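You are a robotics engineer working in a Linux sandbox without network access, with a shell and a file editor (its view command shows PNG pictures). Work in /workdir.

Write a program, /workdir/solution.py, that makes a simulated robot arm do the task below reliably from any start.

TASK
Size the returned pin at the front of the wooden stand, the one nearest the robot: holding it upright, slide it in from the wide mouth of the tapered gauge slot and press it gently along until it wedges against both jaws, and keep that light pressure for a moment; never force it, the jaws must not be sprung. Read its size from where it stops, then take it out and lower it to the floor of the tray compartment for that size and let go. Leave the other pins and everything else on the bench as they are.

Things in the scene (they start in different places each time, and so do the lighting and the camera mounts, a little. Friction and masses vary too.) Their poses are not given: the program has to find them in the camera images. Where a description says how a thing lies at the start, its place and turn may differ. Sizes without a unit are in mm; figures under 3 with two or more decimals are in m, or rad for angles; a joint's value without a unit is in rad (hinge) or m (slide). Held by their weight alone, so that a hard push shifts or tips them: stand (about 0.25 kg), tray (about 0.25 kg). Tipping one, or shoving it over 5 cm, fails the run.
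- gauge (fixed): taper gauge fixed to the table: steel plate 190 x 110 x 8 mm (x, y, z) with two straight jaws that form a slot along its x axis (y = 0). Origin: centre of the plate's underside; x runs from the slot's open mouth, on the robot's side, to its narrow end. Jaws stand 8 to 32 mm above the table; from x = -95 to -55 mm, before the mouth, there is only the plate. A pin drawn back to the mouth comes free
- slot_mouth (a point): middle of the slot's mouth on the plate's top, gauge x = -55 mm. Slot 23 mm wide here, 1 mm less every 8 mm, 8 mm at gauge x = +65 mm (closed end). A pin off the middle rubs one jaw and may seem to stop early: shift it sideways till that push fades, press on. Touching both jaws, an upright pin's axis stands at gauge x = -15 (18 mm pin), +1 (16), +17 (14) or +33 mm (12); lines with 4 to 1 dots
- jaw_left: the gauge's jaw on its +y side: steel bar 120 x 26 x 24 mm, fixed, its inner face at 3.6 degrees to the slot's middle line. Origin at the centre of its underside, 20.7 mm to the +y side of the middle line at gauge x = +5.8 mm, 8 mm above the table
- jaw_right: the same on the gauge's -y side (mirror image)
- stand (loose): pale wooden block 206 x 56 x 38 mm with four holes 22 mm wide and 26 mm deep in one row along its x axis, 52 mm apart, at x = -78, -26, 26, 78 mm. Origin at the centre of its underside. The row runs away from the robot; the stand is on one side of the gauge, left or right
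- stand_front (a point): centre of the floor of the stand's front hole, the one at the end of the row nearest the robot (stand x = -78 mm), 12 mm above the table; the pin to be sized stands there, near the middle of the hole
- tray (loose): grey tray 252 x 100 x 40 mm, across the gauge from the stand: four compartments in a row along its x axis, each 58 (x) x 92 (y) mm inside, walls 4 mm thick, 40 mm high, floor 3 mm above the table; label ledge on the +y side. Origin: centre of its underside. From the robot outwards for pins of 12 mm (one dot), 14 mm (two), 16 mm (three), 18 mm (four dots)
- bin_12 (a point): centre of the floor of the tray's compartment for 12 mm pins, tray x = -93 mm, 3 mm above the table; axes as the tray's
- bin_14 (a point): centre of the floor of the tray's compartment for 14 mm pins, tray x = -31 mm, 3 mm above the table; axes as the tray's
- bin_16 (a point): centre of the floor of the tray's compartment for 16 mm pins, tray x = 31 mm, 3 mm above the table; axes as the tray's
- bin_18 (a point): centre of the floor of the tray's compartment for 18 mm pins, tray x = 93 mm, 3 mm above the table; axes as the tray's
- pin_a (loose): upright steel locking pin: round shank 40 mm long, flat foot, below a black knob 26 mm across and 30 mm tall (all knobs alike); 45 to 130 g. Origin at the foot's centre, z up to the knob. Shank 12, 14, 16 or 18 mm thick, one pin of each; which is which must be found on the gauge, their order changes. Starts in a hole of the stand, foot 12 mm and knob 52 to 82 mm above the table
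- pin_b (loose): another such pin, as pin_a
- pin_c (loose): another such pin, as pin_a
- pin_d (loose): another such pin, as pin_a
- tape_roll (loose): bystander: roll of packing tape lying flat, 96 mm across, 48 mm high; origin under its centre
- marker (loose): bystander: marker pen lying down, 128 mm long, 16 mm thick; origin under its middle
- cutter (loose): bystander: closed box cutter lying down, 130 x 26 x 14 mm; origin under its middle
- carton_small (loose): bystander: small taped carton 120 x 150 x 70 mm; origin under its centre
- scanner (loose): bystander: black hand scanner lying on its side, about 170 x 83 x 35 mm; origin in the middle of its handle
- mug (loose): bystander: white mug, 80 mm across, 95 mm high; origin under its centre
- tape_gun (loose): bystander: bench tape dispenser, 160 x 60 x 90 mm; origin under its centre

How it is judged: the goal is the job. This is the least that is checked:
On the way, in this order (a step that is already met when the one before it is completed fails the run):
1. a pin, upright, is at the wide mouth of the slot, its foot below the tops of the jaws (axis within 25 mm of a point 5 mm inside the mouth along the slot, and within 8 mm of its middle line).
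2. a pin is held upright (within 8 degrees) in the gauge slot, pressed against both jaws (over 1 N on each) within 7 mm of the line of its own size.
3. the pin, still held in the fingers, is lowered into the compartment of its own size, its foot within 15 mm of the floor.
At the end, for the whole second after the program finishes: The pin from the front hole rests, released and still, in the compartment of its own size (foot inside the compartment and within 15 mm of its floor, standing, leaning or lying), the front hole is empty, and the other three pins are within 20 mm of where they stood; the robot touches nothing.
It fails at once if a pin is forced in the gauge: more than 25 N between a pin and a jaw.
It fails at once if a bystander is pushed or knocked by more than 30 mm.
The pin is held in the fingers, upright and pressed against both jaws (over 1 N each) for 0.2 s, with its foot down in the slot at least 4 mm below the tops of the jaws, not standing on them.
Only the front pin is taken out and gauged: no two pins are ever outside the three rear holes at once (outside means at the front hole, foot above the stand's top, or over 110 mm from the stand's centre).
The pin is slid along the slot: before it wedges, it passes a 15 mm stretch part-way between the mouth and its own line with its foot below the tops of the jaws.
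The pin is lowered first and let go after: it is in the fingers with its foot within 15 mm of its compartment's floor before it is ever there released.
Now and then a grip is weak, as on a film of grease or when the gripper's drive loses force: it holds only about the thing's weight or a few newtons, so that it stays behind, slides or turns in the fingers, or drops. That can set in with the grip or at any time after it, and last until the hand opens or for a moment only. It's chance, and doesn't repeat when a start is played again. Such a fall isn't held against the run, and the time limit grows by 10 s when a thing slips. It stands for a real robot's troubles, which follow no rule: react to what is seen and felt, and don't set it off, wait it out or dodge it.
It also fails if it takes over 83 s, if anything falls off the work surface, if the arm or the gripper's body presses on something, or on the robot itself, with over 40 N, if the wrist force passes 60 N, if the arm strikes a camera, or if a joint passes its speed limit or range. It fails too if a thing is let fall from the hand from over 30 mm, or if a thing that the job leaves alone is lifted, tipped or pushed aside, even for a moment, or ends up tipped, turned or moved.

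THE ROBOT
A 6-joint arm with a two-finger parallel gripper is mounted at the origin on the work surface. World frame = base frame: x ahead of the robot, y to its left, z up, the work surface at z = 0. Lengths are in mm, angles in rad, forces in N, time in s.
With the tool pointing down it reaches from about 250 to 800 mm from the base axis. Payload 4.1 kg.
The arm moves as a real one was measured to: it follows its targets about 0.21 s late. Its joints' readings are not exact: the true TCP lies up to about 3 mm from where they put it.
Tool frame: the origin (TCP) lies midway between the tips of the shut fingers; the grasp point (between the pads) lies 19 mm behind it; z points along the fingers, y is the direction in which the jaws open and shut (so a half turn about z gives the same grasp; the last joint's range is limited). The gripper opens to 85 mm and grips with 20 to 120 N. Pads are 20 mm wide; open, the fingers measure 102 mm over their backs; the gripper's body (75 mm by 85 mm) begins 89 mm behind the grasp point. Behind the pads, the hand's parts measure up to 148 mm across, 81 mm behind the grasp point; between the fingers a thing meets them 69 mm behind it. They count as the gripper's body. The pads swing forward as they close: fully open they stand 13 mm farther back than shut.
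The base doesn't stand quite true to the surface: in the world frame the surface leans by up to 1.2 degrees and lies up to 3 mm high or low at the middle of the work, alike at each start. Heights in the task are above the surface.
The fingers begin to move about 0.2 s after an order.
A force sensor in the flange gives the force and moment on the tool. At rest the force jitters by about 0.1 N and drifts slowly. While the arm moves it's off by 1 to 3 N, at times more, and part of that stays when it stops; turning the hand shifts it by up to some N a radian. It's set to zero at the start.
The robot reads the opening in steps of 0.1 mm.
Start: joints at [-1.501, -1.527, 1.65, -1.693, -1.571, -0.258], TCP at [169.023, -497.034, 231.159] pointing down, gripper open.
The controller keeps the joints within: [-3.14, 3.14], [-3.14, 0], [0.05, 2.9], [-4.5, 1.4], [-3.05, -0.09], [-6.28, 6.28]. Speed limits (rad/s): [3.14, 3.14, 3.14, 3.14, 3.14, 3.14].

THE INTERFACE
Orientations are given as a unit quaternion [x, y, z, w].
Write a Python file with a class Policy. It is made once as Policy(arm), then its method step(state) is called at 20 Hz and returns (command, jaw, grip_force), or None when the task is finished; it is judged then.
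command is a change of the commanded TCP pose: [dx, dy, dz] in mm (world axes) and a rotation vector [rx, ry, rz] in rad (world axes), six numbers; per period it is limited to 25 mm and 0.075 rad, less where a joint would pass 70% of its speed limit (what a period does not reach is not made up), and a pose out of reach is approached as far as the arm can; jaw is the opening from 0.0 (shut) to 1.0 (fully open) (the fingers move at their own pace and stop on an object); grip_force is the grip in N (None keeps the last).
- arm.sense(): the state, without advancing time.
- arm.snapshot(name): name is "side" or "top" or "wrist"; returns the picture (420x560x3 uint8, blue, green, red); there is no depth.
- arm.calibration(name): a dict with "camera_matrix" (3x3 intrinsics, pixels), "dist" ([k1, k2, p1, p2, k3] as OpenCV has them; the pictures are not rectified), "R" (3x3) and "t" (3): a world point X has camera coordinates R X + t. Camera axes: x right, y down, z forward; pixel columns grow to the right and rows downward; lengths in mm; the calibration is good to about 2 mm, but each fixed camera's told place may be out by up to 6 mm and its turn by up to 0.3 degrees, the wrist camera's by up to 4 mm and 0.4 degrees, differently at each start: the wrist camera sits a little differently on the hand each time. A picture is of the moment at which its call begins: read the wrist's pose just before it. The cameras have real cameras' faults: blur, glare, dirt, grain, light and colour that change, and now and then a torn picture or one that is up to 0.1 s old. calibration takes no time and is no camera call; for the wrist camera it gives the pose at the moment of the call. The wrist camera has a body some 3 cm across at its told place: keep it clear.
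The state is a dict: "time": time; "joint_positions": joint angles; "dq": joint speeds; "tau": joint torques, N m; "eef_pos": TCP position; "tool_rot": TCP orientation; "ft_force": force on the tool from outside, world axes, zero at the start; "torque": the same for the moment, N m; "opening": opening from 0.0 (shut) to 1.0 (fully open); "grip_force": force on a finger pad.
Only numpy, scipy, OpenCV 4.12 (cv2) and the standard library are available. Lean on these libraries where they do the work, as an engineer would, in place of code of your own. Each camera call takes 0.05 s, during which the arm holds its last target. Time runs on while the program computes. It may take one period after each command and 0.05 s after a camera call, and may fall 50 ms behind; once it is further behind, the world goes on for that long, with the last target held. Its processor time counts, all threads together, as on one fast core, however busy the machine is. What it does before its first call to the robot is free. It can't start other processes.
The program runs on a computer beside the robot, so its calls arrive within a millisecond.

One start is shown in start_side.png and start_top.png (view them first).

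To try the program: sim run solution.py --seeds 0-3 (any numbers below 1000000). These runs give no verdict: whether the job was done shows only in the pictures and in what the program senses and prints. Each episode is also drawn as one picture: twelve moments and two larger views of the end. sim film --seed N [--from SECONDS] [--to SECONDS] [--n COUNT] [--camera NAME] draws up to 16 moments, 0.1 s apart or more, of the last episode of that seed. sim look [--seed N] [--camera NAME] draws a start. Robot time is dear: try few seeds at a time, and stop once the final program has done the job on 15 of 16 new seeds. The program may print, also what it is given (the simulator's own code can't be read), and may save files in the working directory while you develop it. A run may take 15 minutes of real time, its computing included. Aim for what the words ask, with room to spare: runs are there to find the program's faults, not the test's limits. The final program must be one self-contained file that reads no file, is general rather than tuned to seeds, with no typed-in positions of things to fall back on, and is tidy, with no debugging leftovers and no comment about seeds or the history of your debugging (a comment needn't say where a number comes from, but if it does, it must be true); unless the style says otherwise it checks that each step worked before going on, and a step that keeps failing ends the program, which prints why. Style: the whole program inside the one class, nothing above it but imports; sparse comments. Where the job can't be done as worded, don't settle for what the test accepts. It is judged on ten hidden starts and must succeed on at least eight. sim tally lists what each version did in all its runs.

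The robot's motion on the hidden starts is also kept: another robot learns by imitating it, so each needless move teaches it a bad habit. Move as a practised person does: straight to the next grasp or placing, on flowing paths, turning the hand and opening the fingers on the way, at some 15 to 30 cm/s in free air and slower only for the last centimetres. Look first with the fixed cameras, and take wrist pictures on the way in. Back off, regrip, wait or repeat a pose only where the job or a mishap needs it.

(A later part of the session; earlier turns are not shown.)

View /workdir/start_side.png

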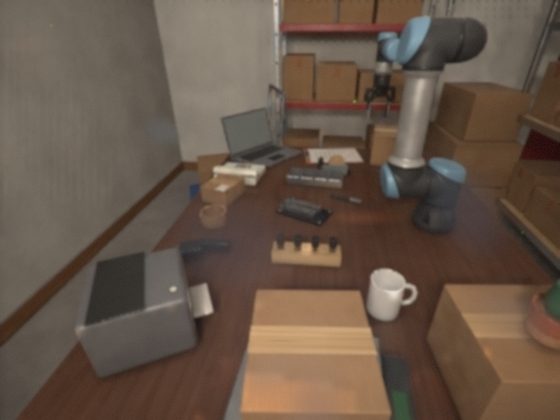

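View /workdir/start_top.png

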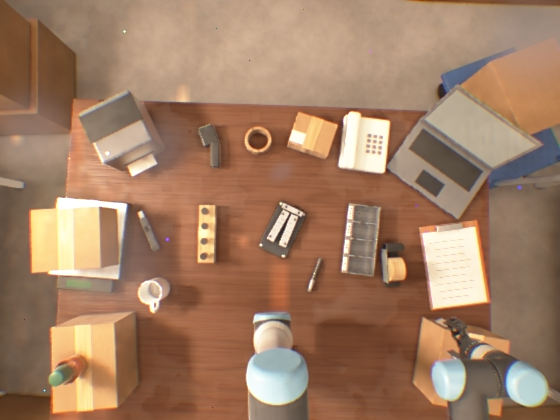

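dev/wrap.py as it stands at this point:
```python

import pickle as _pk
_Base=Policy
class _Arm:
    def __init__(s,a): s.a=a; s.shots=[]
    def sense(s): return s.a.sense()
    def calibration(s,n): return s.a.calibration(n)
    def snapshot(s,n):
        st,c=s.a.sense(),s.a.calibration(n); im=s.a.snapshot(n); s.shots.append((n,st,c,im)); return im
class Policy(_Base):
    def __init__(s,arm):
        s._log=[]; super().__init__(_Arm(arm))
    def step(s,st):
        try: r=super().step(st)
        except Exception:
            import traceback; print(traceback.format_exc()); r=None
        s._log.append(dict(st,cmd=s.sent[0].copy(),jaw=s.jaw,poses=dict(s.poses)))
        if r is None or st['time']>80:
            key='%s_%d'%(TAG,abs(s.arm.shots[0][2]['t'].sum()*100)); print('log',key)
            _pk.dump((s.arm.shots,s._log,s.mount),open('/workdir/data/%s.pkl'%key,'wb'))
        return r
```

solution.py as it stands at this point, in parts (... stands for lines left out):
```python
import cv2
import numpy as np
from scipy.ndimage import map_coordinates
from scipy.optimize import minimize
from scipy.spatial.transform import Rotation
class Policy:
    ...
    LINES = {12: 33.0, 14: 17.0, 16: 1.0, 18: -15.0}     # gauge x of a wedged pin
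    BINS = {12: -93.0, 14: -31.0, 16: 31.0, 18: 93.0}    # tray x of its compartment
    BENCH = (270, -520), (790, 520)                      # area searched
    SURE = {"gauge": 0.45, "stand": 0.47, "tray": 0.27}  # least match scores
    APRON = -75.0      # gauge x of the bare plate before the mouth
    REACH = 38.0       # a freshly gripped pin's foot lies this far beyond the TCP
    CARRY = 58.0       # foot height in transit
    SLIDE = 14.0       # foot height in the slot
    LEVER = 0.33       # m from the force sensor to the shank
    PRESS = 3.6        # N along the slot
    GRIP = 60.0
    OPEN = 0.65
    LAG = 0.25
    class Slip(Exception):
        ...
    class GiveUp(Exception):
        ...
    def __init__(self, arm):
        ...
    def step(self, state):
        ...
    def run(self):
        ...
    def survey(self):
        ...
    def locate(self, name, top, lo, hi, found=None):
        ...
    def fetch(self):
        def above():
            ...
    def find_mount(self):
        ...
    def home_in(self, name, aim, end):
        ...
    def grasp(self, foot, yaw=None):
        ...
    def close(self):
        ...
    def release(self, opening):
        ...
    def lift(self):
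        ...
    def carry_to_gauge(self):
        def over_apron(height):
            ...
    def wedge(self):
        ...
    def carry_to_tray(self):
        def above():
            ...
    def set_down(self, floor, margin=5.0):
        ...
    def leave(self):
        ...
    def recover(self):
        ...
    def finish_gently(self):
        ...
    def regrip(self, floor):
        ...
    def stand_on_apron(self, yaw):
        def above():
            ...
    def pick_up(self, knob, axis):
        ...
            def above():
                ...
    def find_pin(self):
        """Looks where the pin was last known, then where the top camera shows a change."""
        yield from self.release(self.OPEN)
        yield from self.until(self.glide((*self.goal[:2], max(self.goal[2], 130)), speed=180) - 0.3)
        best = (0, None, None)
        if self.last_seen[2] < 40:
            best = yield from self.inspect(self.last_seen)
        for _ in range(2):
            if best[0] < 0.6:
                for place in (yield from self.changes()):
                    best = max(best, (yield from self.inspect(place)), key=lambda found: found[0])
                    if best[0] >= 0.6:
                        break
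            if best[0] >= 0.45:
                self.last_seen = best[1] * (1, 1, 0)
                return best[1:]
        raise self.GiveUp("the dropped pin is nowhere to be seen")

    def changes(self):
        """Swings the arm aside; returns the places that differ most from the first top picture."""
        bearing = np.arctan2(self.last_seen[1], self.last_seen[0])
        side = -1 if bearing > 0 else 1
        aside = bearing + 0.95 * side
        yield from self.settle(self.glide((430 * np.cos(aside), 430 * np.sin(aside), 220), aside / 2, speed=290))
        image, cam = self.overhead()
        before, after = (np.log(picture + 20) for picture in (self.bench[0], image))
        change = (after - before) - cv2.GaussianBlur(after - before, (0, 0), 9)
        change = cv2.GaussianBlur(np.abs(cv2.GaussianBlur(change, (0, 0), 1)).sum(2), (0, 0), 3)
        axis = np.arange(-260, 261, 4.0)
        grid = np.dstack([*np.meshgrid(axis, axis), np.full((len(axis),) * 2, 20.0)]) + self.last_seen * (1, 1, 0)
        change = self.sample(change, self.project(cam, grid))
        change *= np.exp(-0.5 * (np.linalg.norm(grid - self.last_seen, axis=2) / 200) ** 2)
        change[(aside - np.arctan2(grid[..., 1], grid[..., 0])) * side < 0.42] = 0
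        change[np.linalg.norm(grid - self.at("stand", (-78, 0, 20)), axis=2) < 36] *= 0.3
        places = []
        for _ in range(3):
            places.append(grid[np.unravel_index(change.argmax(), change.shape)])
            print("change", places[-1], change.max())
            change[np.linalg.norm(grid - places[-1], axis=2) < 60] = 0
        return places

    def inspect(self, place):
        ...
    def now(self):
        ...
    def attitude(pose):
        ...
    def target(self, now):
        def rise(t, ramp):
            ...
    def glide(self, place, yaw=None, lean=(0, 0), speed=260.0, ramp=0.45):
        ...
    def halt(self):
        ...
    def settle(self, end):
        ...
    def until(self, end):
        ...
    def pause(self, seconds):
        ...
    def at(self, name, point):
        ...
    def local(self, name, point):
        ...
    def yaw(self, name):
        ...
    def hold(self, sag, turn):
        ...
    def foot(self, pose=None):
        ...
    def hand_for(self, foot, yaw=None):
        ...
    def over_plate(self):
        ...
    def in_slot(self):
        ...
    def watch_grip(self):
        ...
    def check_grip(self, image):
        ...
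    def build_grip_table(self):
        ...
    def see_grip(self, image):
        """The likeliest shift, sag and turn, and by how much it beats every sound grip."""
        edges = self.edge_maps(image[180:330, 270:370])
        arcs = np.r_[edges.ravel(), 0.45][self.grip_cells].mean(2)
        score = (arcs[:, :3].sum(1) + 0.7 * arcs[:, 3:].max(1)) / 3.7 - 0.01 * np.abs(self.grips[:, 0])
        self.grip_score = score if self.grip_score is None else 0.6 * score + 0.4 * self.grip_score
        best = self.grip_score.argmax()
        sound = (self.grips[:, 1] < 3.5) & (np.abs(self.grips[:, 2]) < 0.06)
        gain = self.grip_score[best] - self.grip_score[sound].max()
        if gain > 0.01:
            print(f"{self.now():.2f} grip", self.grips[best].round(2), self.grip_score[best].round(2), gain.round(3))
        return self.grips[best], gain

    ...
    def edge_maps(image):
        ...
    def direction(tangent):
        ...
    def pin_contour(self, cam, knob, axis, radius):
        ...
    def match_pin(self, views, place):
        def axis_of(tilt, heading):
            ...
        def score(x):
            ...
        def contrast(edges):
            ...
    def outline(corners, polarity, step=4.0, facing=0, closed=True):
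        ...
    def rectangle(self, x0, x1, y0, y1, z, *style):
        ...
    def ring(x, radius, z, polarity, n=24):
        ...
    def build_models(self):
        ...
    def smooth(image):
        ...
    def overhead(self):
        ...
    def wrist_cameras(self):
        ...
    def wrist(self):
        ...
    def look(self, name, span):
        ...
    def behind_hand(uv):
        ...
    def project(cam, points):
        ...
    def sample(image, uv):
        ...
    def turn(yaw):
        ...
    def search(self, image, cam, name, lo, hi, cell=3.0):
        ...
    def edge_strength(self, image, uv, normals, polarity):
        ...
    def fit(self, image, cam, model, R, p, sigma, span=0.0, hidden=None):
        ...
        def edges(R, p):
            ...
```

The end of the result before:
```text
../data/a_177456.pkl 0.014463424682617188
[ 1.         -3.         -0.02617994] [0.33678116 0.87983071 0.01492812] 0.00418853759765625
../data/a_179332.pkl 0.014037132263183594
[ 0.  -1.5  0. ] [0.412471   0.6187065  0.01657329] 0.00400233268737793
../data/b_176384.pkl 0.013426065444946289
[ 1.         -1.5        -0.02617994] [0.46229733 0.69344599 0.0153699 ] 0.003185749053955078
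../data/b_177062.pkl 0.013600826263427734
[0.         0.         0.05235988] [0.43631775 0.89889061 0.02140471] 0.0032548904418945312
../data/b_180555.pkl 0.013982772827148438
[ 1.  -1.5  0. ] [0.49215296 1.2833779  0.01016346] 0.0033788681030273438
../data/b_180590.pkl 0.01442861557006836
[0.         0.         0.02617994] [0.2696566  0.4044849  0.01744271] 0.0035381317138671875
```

```bash
cd /workdir; sed -i 's/np.abs(self.grips\[:, 2\]) < 0.06/np.abs(self.grips[:, 2]) < 0.08/' solution.py
cat > dev/inj.py <<'E'
_Logged=Policy
class Policy(_Logged):
    # FAULT=(kind, after, delay, force, duration)
    def step(s,st):
        r=super().step(st)
        if r is None: return r
        kind,after,delay,force,dur=FAULT
        if not hasattr(s,'t0'):
            if s.holding and (after=='grip' or s.size): s.t0=st['time']+delay; s.j=st['opening']; s.over=False
            return r
        t=st['time']-s.t0
        if t<0 or s.over: return r
        if r[1]>0.3 or t>dur: s.over=True; print('INJECT ends',st['time']); return r
        if kind=='drop': return r[0],0.36,r[2]
        if not hasattr(s,'w'): s.w=s.j+(st['grip_force']-force-4)*0.052/85; print('INJECT',st['time'])
        elif t>0.3: s.w+=np.clip(st['grip_force']-force,-2,4)*0.007/85
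        if t<3 and int(t*20)%4==0: print('  inj',round(st['time'],2),round(s.w*85,2),round(st['opening']*85,2),round(st['grip_force'],2))
        return r[0],s.w,r[2]
E
cat > dev/go.sh <<'E'
#!/bin/bash
# go.sh TAG seeds fault
cd /workdir; (cat solution.py; echo; echo "TAG='$1'"; cat dev/wrap.py; [ -n "$3" ] && echo "FAULT=$3" && cat dev/inj.py) > dev/v_$1.py; sim run dev/v_$1.py --seeds $2
E
chmod +x dev/go.sh; dev/go.sh c 20 "('drop','grip',1.2,0,0.4)"; dev/go.sh d 21 "('weak','grip',3.2,2.0,99)"
```

```text
seed 20: stopped at 17.43 s: the arm or the gripper's body pressed on something with over 40 N (17.43 s, 2.09 s of it while the program computed)
  peaks (forces smoothed over 0.04 s; joint_speed as a share of its limit): {'wrist_N': 55.66, 'joint_speed': 0.61}
  printed:
    gauge 0 0.74 [489.  -8.   0.]
    stand 0 0.74 [453.         237.67004735   0.        ]
    tray 0 0.48 [ 474. -271.    0.]
    pads [(0.67, [0.7, 0.5, -1.6]), (0.65, [1.4, -0.1, 0.3]), (0.57, [1.2, 0.1, -0.4]), (0.57, [1.2, 0.1, -0.5]), (0.56, [1.1, 0.1, -0.6])]
    INJECT ends 6.7667
    6.87 grip [0.   4.5  0.24] 0.44 0.042
    7.02 grip [0.  1.5 0.5] 0.42 0.068
    7.12 grip [ 0.   24.   -0.16] 0.47 0.075
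    Trouble at 7.1 s: the pin moved in the fingers
    Trouble at 7.2 s: the pin left the fingers
    change [411.38510697  45.90388097  20.        ] 0.5084037
    change [155.38510697  45.90388097  20.        ] 0.4012782
    change [415.38510697 -14.09611903  20.        ] 0.34844413
    inspect [411.38510697  45.90388097  20.        ] (np.float64(0.35781589774151384), array([414.28563343,  13.40378514,  28.1834813 ]), array([ 0.17617518, -0.9586545 ,  0.22348123]))
seed 20 drawn, picture: /workdir/pics/film_10_20.png
1 run
seed 21: stopped at 32.67 s: the program stopped with an error, or used up its computing time (32.67 s, 0.23 s of it while the program computed)
  peaks (forces smoothed over 0.04 s; joint_speed as a share of its limit): {'wrist_N': 8.16, 'joint_speed': 0.3}
  printed:
    Traceback (most recent call last):
      File "/workdir/dev/v_d.py", line 880, in step
        r=super().step(st)
      File "/workdir/dev/v_d.py", line 873, in step
        _pk.dump((s.arm.shots,s._log,s.mount),open('/workdir/data/%s.pkl'%key,'wb'))
        ~~~~~~~~^^^^^^^^^^^^^^^^^^^^^^^^^^^^^^^^^^^^^^^^^^^^^^^^^^^^^^^^^^^^^^^^^^^^
    OSError: [Errno 27] File too large
    gauge 0 0.76 [588. -44.   0.]
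    stand 0 0.7 [534.         236.65383891   0.        ]
    tray 0 0.43 [ 555. -307.    0.]
    pads [(0.77, [2.0, 0.5, -0.5]), (0.69, [1.9, 0.6, -0.9]), (0.65, [1.9, 0.6, -1.2]), (0.63, [1.9, 0.6, -1.2]), (0.63, [1.9, 0.6, -1.2])]
    INJECT 8.275
      inj 8.28 25.01 22.25 59.15
      inj 8.32 25.01 22.25 59.15
      inj 8.68 25.04 25.05 11.21
      inj 8.72 25.07 25.05 11.21
      inj 9.28 25.32 25.26 8.47
      inj 9.32 25.35 25.26 8.46
      inj 9.68 25.49 25.37 6.17
      inj 9.72 25.52 25.48 5.8
      inj 10.28 25.66 25.58 3.14
      inj 10.32 25.66 25.58 3.13
      inj 10.68 25.69 25.69 2.48
      inj 10.72 25.69 25.69 2.43
    13.62 grip [ 0.   0.  -0.1] 0.68 0.027
    13.88 grip [ 0.    0.   -0.13] 0.73 0.105
    13.97 grip [ 0.    0.   -0.16] 0.74 0.1
    Trouble at 14.0 s: the pin moved in the fingers
    14.22 grip [ 0.    0.   -0.16] 0.78 0.153
    14.32 grip [ 0.    0.   -0.16] 0.78 0.158
    14.43 grip [ 0.    0.   -0.16] 0.78 0.156
    sag 0.0 turn -0.15707963267948966
    16.38 touch 4.918615090557026
    INJECT ends 16.375
    The pin wedged at gauge x = 18.5 mm: size 14 mm
    31.18 touch -2.012263193396988
    standing [0.62 0.68 0.52 0.5 ]
    The 14 mm pin is in its compartment
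    log d_178535
seed 21 drawn, picture: /workdir/pics/film_11_21.png
1 run
```

View /workdir/pics/film_10_20.png

```bash
cd /workdir; sim film --seed 21 --from 13 --to 22 --n 16 --camera wrist; sim film --seed 20 --from 13 --to 17.4 --n 12 --camera side; ls -la data
```

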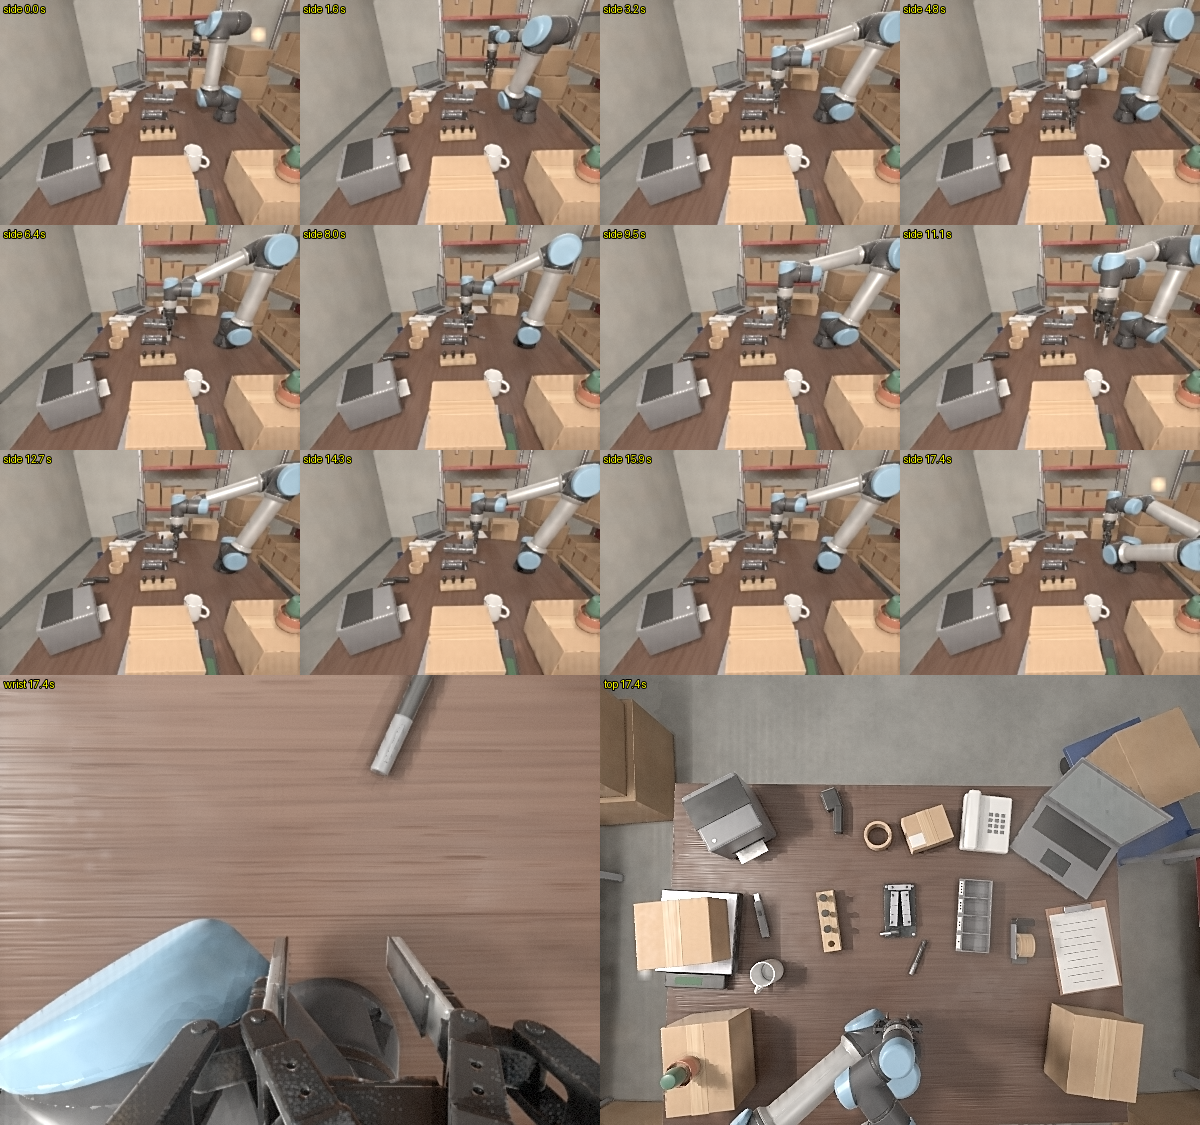

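```text
picture: /workdir/pics/part_0_21.png
picture: /workdir/pics/part_1_20.png
total 322604
drwxr-xr-x 2 agent agent     4096 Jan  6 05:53 .
drwxr-xr-x 5 agent agent     4096 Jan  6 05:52 ..
-rw-r--r-- 1 agent agent 31559708 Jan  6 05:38 a_177456.pkl
-rw-r--r-- 1 agent agent 31402568 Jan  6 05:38 a_179332.pkl
-rw-r--r-- 1 agent agent 43265049 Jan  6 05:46 b_176384.pkl
-rw-r--r-- 1 agent agent 43972331 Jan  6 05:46 b_177062.pkl
-rw-r--r-- 1 agent agent 50397793 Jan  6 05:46 b_180555.pkl
-rw-r--r-- 1 agent agent 40423500 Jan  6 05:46 b_180590.pkl
-rw-r--r-- 1 agent agent 67108864 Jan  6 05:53 d_178535.pkl
-rw-r--r-- 1 agent agent  6352681 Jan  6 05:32 p0_1799213536369.pkl
-rw-r--r-- 1 agent agent  6352681 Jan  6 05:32 p0_1799213536739.pkl
-rw-r--r-- 1 agent agent  9482584 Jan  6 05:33 p1.pkl
```

View /workdir/pics/part_0_21.png

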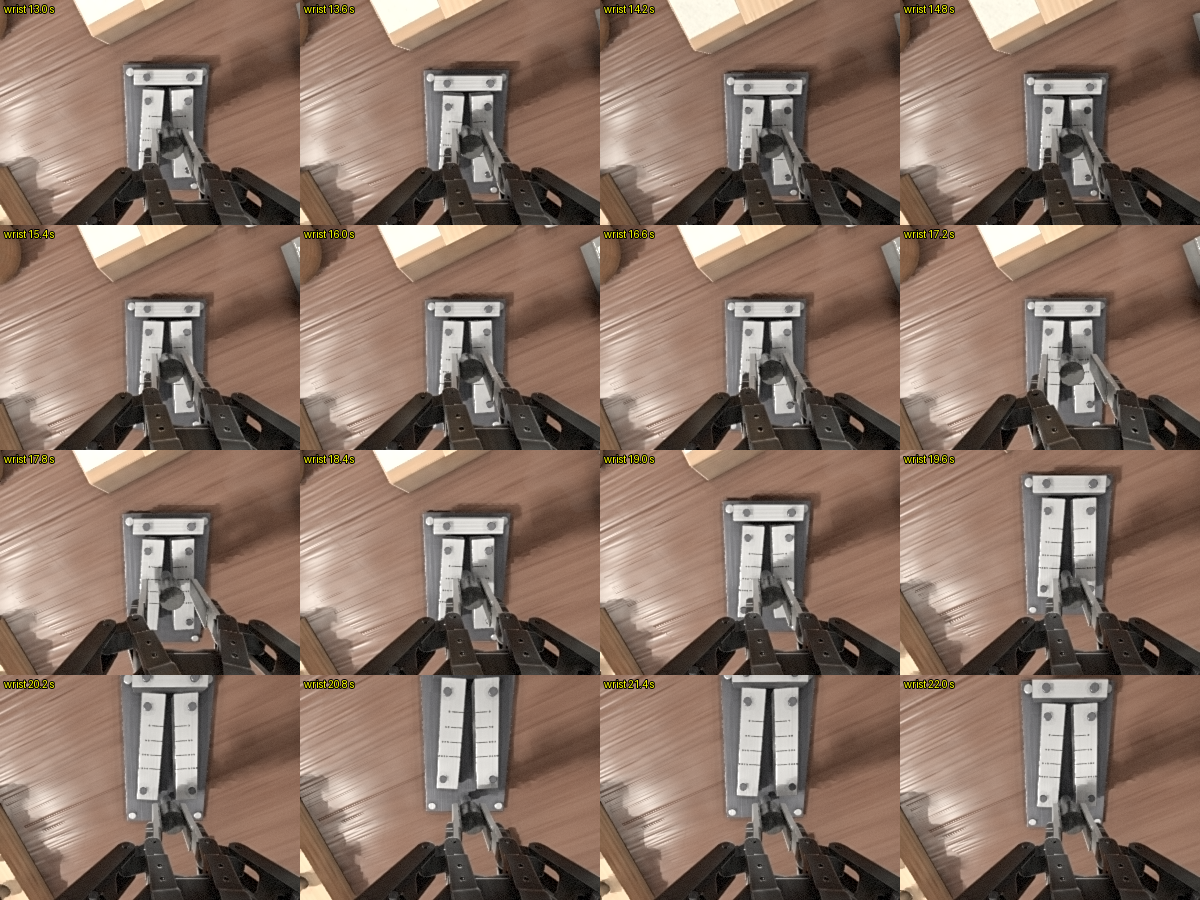

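```bash
cd /workdir; rm data/d_*; python3 - <<'E'
s=open('solution.py').read()
s=s.replace('''        change[np.linalg.norm(grid - self.at("stand"''','''        change[(grid[..., 0] < 330) | (np.linalg.norm(grid, axis=2) > 800)] = 0
        change[np.linalg.norm(grid - self.at("stand"''')
s=s.replace("best[0] < 0.6","best[0] < 0.33").replace("best[0] >= 0.6","best[0] >= 0.33").replace("best[0] >= 0.45","best[0] >= 0.28")
open('solution.py','w').write(s)
s=open('dev/wrap.py').read()
s=s.replace("s.shots.append((n,st,c,im))","s.shots.append((n,st,c,cv2.imencode('.jpg',im,[1,96])[1]))")
s=s.replace("if r is None or st['time']>80:","if r is None:").replace("    def step(s,st):","""    def match_pin(s,views,place):
        r=super().match_pin(views,place)
        _pk.dump(([c for c,_ in views],s.arm.shots[-6:],place,s.poses,r),open('/workdir/data/m_%s_%d_%d.pkl'%(TAG,abs(s.arm.shots[0][2]['t'].sum()*100),s.now()),'wb'))
        return r
    def step(s,st):""")
open('dev/wrap.py','w').write(s)
E
dev/go.sh e 20 "('drop','grip',1.2,0,0.4)" & dev/go.sh f 22 "('drop','grip',0.7,0,0.4)" ; wait; dev/go.sh g 23 "('drop','size',1.3,0,0.4)"
```

```text
seed 20: ran (49.85 s, 2.1 s of it while the program computed)
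  peaks (forces smoothed over 0.04 s; joint_speed as a share of its limit): {'wrist_N': 33.59, 'joint_speed': 0.33}
  printed:
    gauge 0 0.74 [489.  -8.   0.]
    stand 0 0.74 [453.         237.67004735   0.        ]
    tray 0 0.48 [ 474. -271.    0.]
    pads [(0.66, [1.4, -0.0, -0.3]), (0.65, [0.7, 0.5, -1.5]), (0.62, [1.3, 0.0, -0.4]), (0.62, [1.4, -0.2, 0.4]), (0.57, [1.0, 0.2, -0.8])]
    INJECT ends 6.5917
    6.69 grip [-1.   18.    0.47] 0.43 0.027
    6.84 grip [1.   0.   0.52] 0.42 0.08
    6.94 grip [0.   1.5  0.52] 0.44 0.081
    Trouble at 6.9 s: the pin moved in the fingers
    Trouble at 7.0 s: the pin left the fingers
    change [411.3182151  45.963186   20.       ] 0.5039559
    change [419.3182151 -14.036814   20.       ] 0.4882675
    change [367.3182151 197.963186   20.       ] 0.20564124
    inspect [411.3182151  45.963186   20.       ] (np.float64(0.3433987103894215), array([414.67723204,  12.4150055 ,  24.54035492]), array([ 0.19887773, -0.95210371,  0.23226317]))
    28.10 touch 0.9354897146543575
    The pin wedged at gauge x = 35.0 mm: size 12 mm
    47.05 touch -0.4935093364927541
    standing [0.7  0.5  0.5  0.45]
    The 12 mm pin is in its compartment
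    log e_176904
seed 20 drawn, picture: /workdir/pics/film_12_20.png
1 run
seed 22: ran (60.83 s, 5.62 s of it while the program computed)
  peaks (forces smoothed over 0.04 s; joint_speed as a share of its limit): {'wrist_N': 14.51, 'joint_speed': 0.38}
  printed:
    gauge 0 0.76 [522. -20.   0.]
    stand 0 0.69 [486.         292.33465737   0.        ]
    tray 0 0.47 [ 459. -259.    0.]
    pads [(0.69, [-0.7, 0.9, 0.5]), (0.68, [0.1, 0.3, -0.6]), (0.67, [0.1, 0.4, -0.6]), (0.67, [0.1, 0.3, -0.6]), (0.66, [-0.6, 0.8, 0.3])]
    6.54 grip [-1.   22.5  -0.18] 0.54 0.044
    INJECT ends 6.5917
    6.79 grip [ 0.   18.   -0.18] 0.4 0.052
    6.89 grip [ 0.    9.   -0.42] 0.39 0.072
    Trouble at 6.9 s: the pin moved in the fingers
    Trouble at 6.9 s: the pin left the fingers
    change [426.53038478 188.58635684  20.        ] 0.8941525
    change [414.53038478 248.58635684  20.        ] 0.6340805
    change [474.53038478 224.58635684  20.        ] 0.23859616
    inspect [426.53038478 188.58635684  20.        ] (np.float64(0.3083296107673512), array([415.27053101, 202.6792631 ,  16.59984447]), array([ 0.14051981, -0.98014729,  0.13987666]))
    inspect [414.53038478 248.58635684  20.        ] (np.float64(0.29267491239780535), array([400.81498145, 280.31906475,  50.97507936]), array([0.55654188, 0.27731921, 0.78316996]))
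    inspect [474.53038478 224.58635684  20.        ] (np.float64(0.2789622246017304), array([419.39775443, 279.32421627,  45.10197392]), array([-0.46394187,  0.16988351,  0.86942368]))
    39.88 touch 2.8675785918659606
    The pin wedged at gauge x = 35.1 mm: size 12 mm
    58.02 touch 0.5778448999984547
    standing [0.65 0.48 0.45 0.52]
    The 12 mm pin is in its compartment
    log f_176987
seed 22 drawn, picture: /workdir/pics/film_13_22.png
1 run
seed 23: ran (81.08 s, 5.67 s of it while the program computed)
  peaks (forces smoothed over 0.04 s; joint_speed as a share of its limit): {'wrist_N': 10.06, 'joint_speed': 0.42}
  printed:
    gauge 0 0.75 [552.  64.   0.]
    stand 0 0.72 [ 507. -211.    0.]
    tray 0 0.35 [507.         340.88753913   0.        ]
    pads [(0.67, [0.1, 0.1, 0.2]), (0.65, [-0.5, 0.7, -1.5]), (0.64, [0.0, 0.2, 0.1]), (0.63, [0.0, 0.1, 0.1]), (0.61, [-0.6, 0.6, -1.3])]
    The pin wedged at gauge x = -12.6 mm: size 18 mm
    INJECT ends 12.2333
    12.48 grip [ 0.   19.5   0.16] 0.47 0.033
    Trouble at 12.6 s: the pin left the fingers
    change [581.41432048 231.68191612  20.        ] 0.5733454
    change [557.41432048 175.68191612  20.        ] 0.23756409
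    change [545.41432048 279.68191612  20.        ] 0.0563509
    inspect [581.41432048 231.68191612  20.        ] (np.float64(0.34232969006492237), array([579.69862981, 235.67481119,  19.17883499]), array([ 0.2447252 ,  0.94048701, -0.2357833 ]))
    36.56 touch -6.137495034868888
    standing [0.28 0.28 0.32 0.28]
    inspect [481.28228001  98.3855011   13.08621559] (np.float64(0.3600506052904853), array([471.11978824, 140.5962634 ,  30.28783793]), array([-0.22519584,  0.97290898,  0.05229672]))
    Trouble at 49.8 s: the pin is not in its compartment
    inspect [471.11978824 140.5962634    0.        ] (np.float64(0.34413432140961014), array([470.52256994, 140.92484516,  26.11825709]), array([-0.23960063,  0.96409784,  0.11448532]))
    69.28 touch -2.1959975837638304
    78.22 touch -0.9729358907187269
    standing [0.72 0.78 0.98 0.92]
    The 18 mm pin is in its compartment
    log g_177767
seed 23 drawn, picture: /workdir/pics/film_14_23.png
1 run
```

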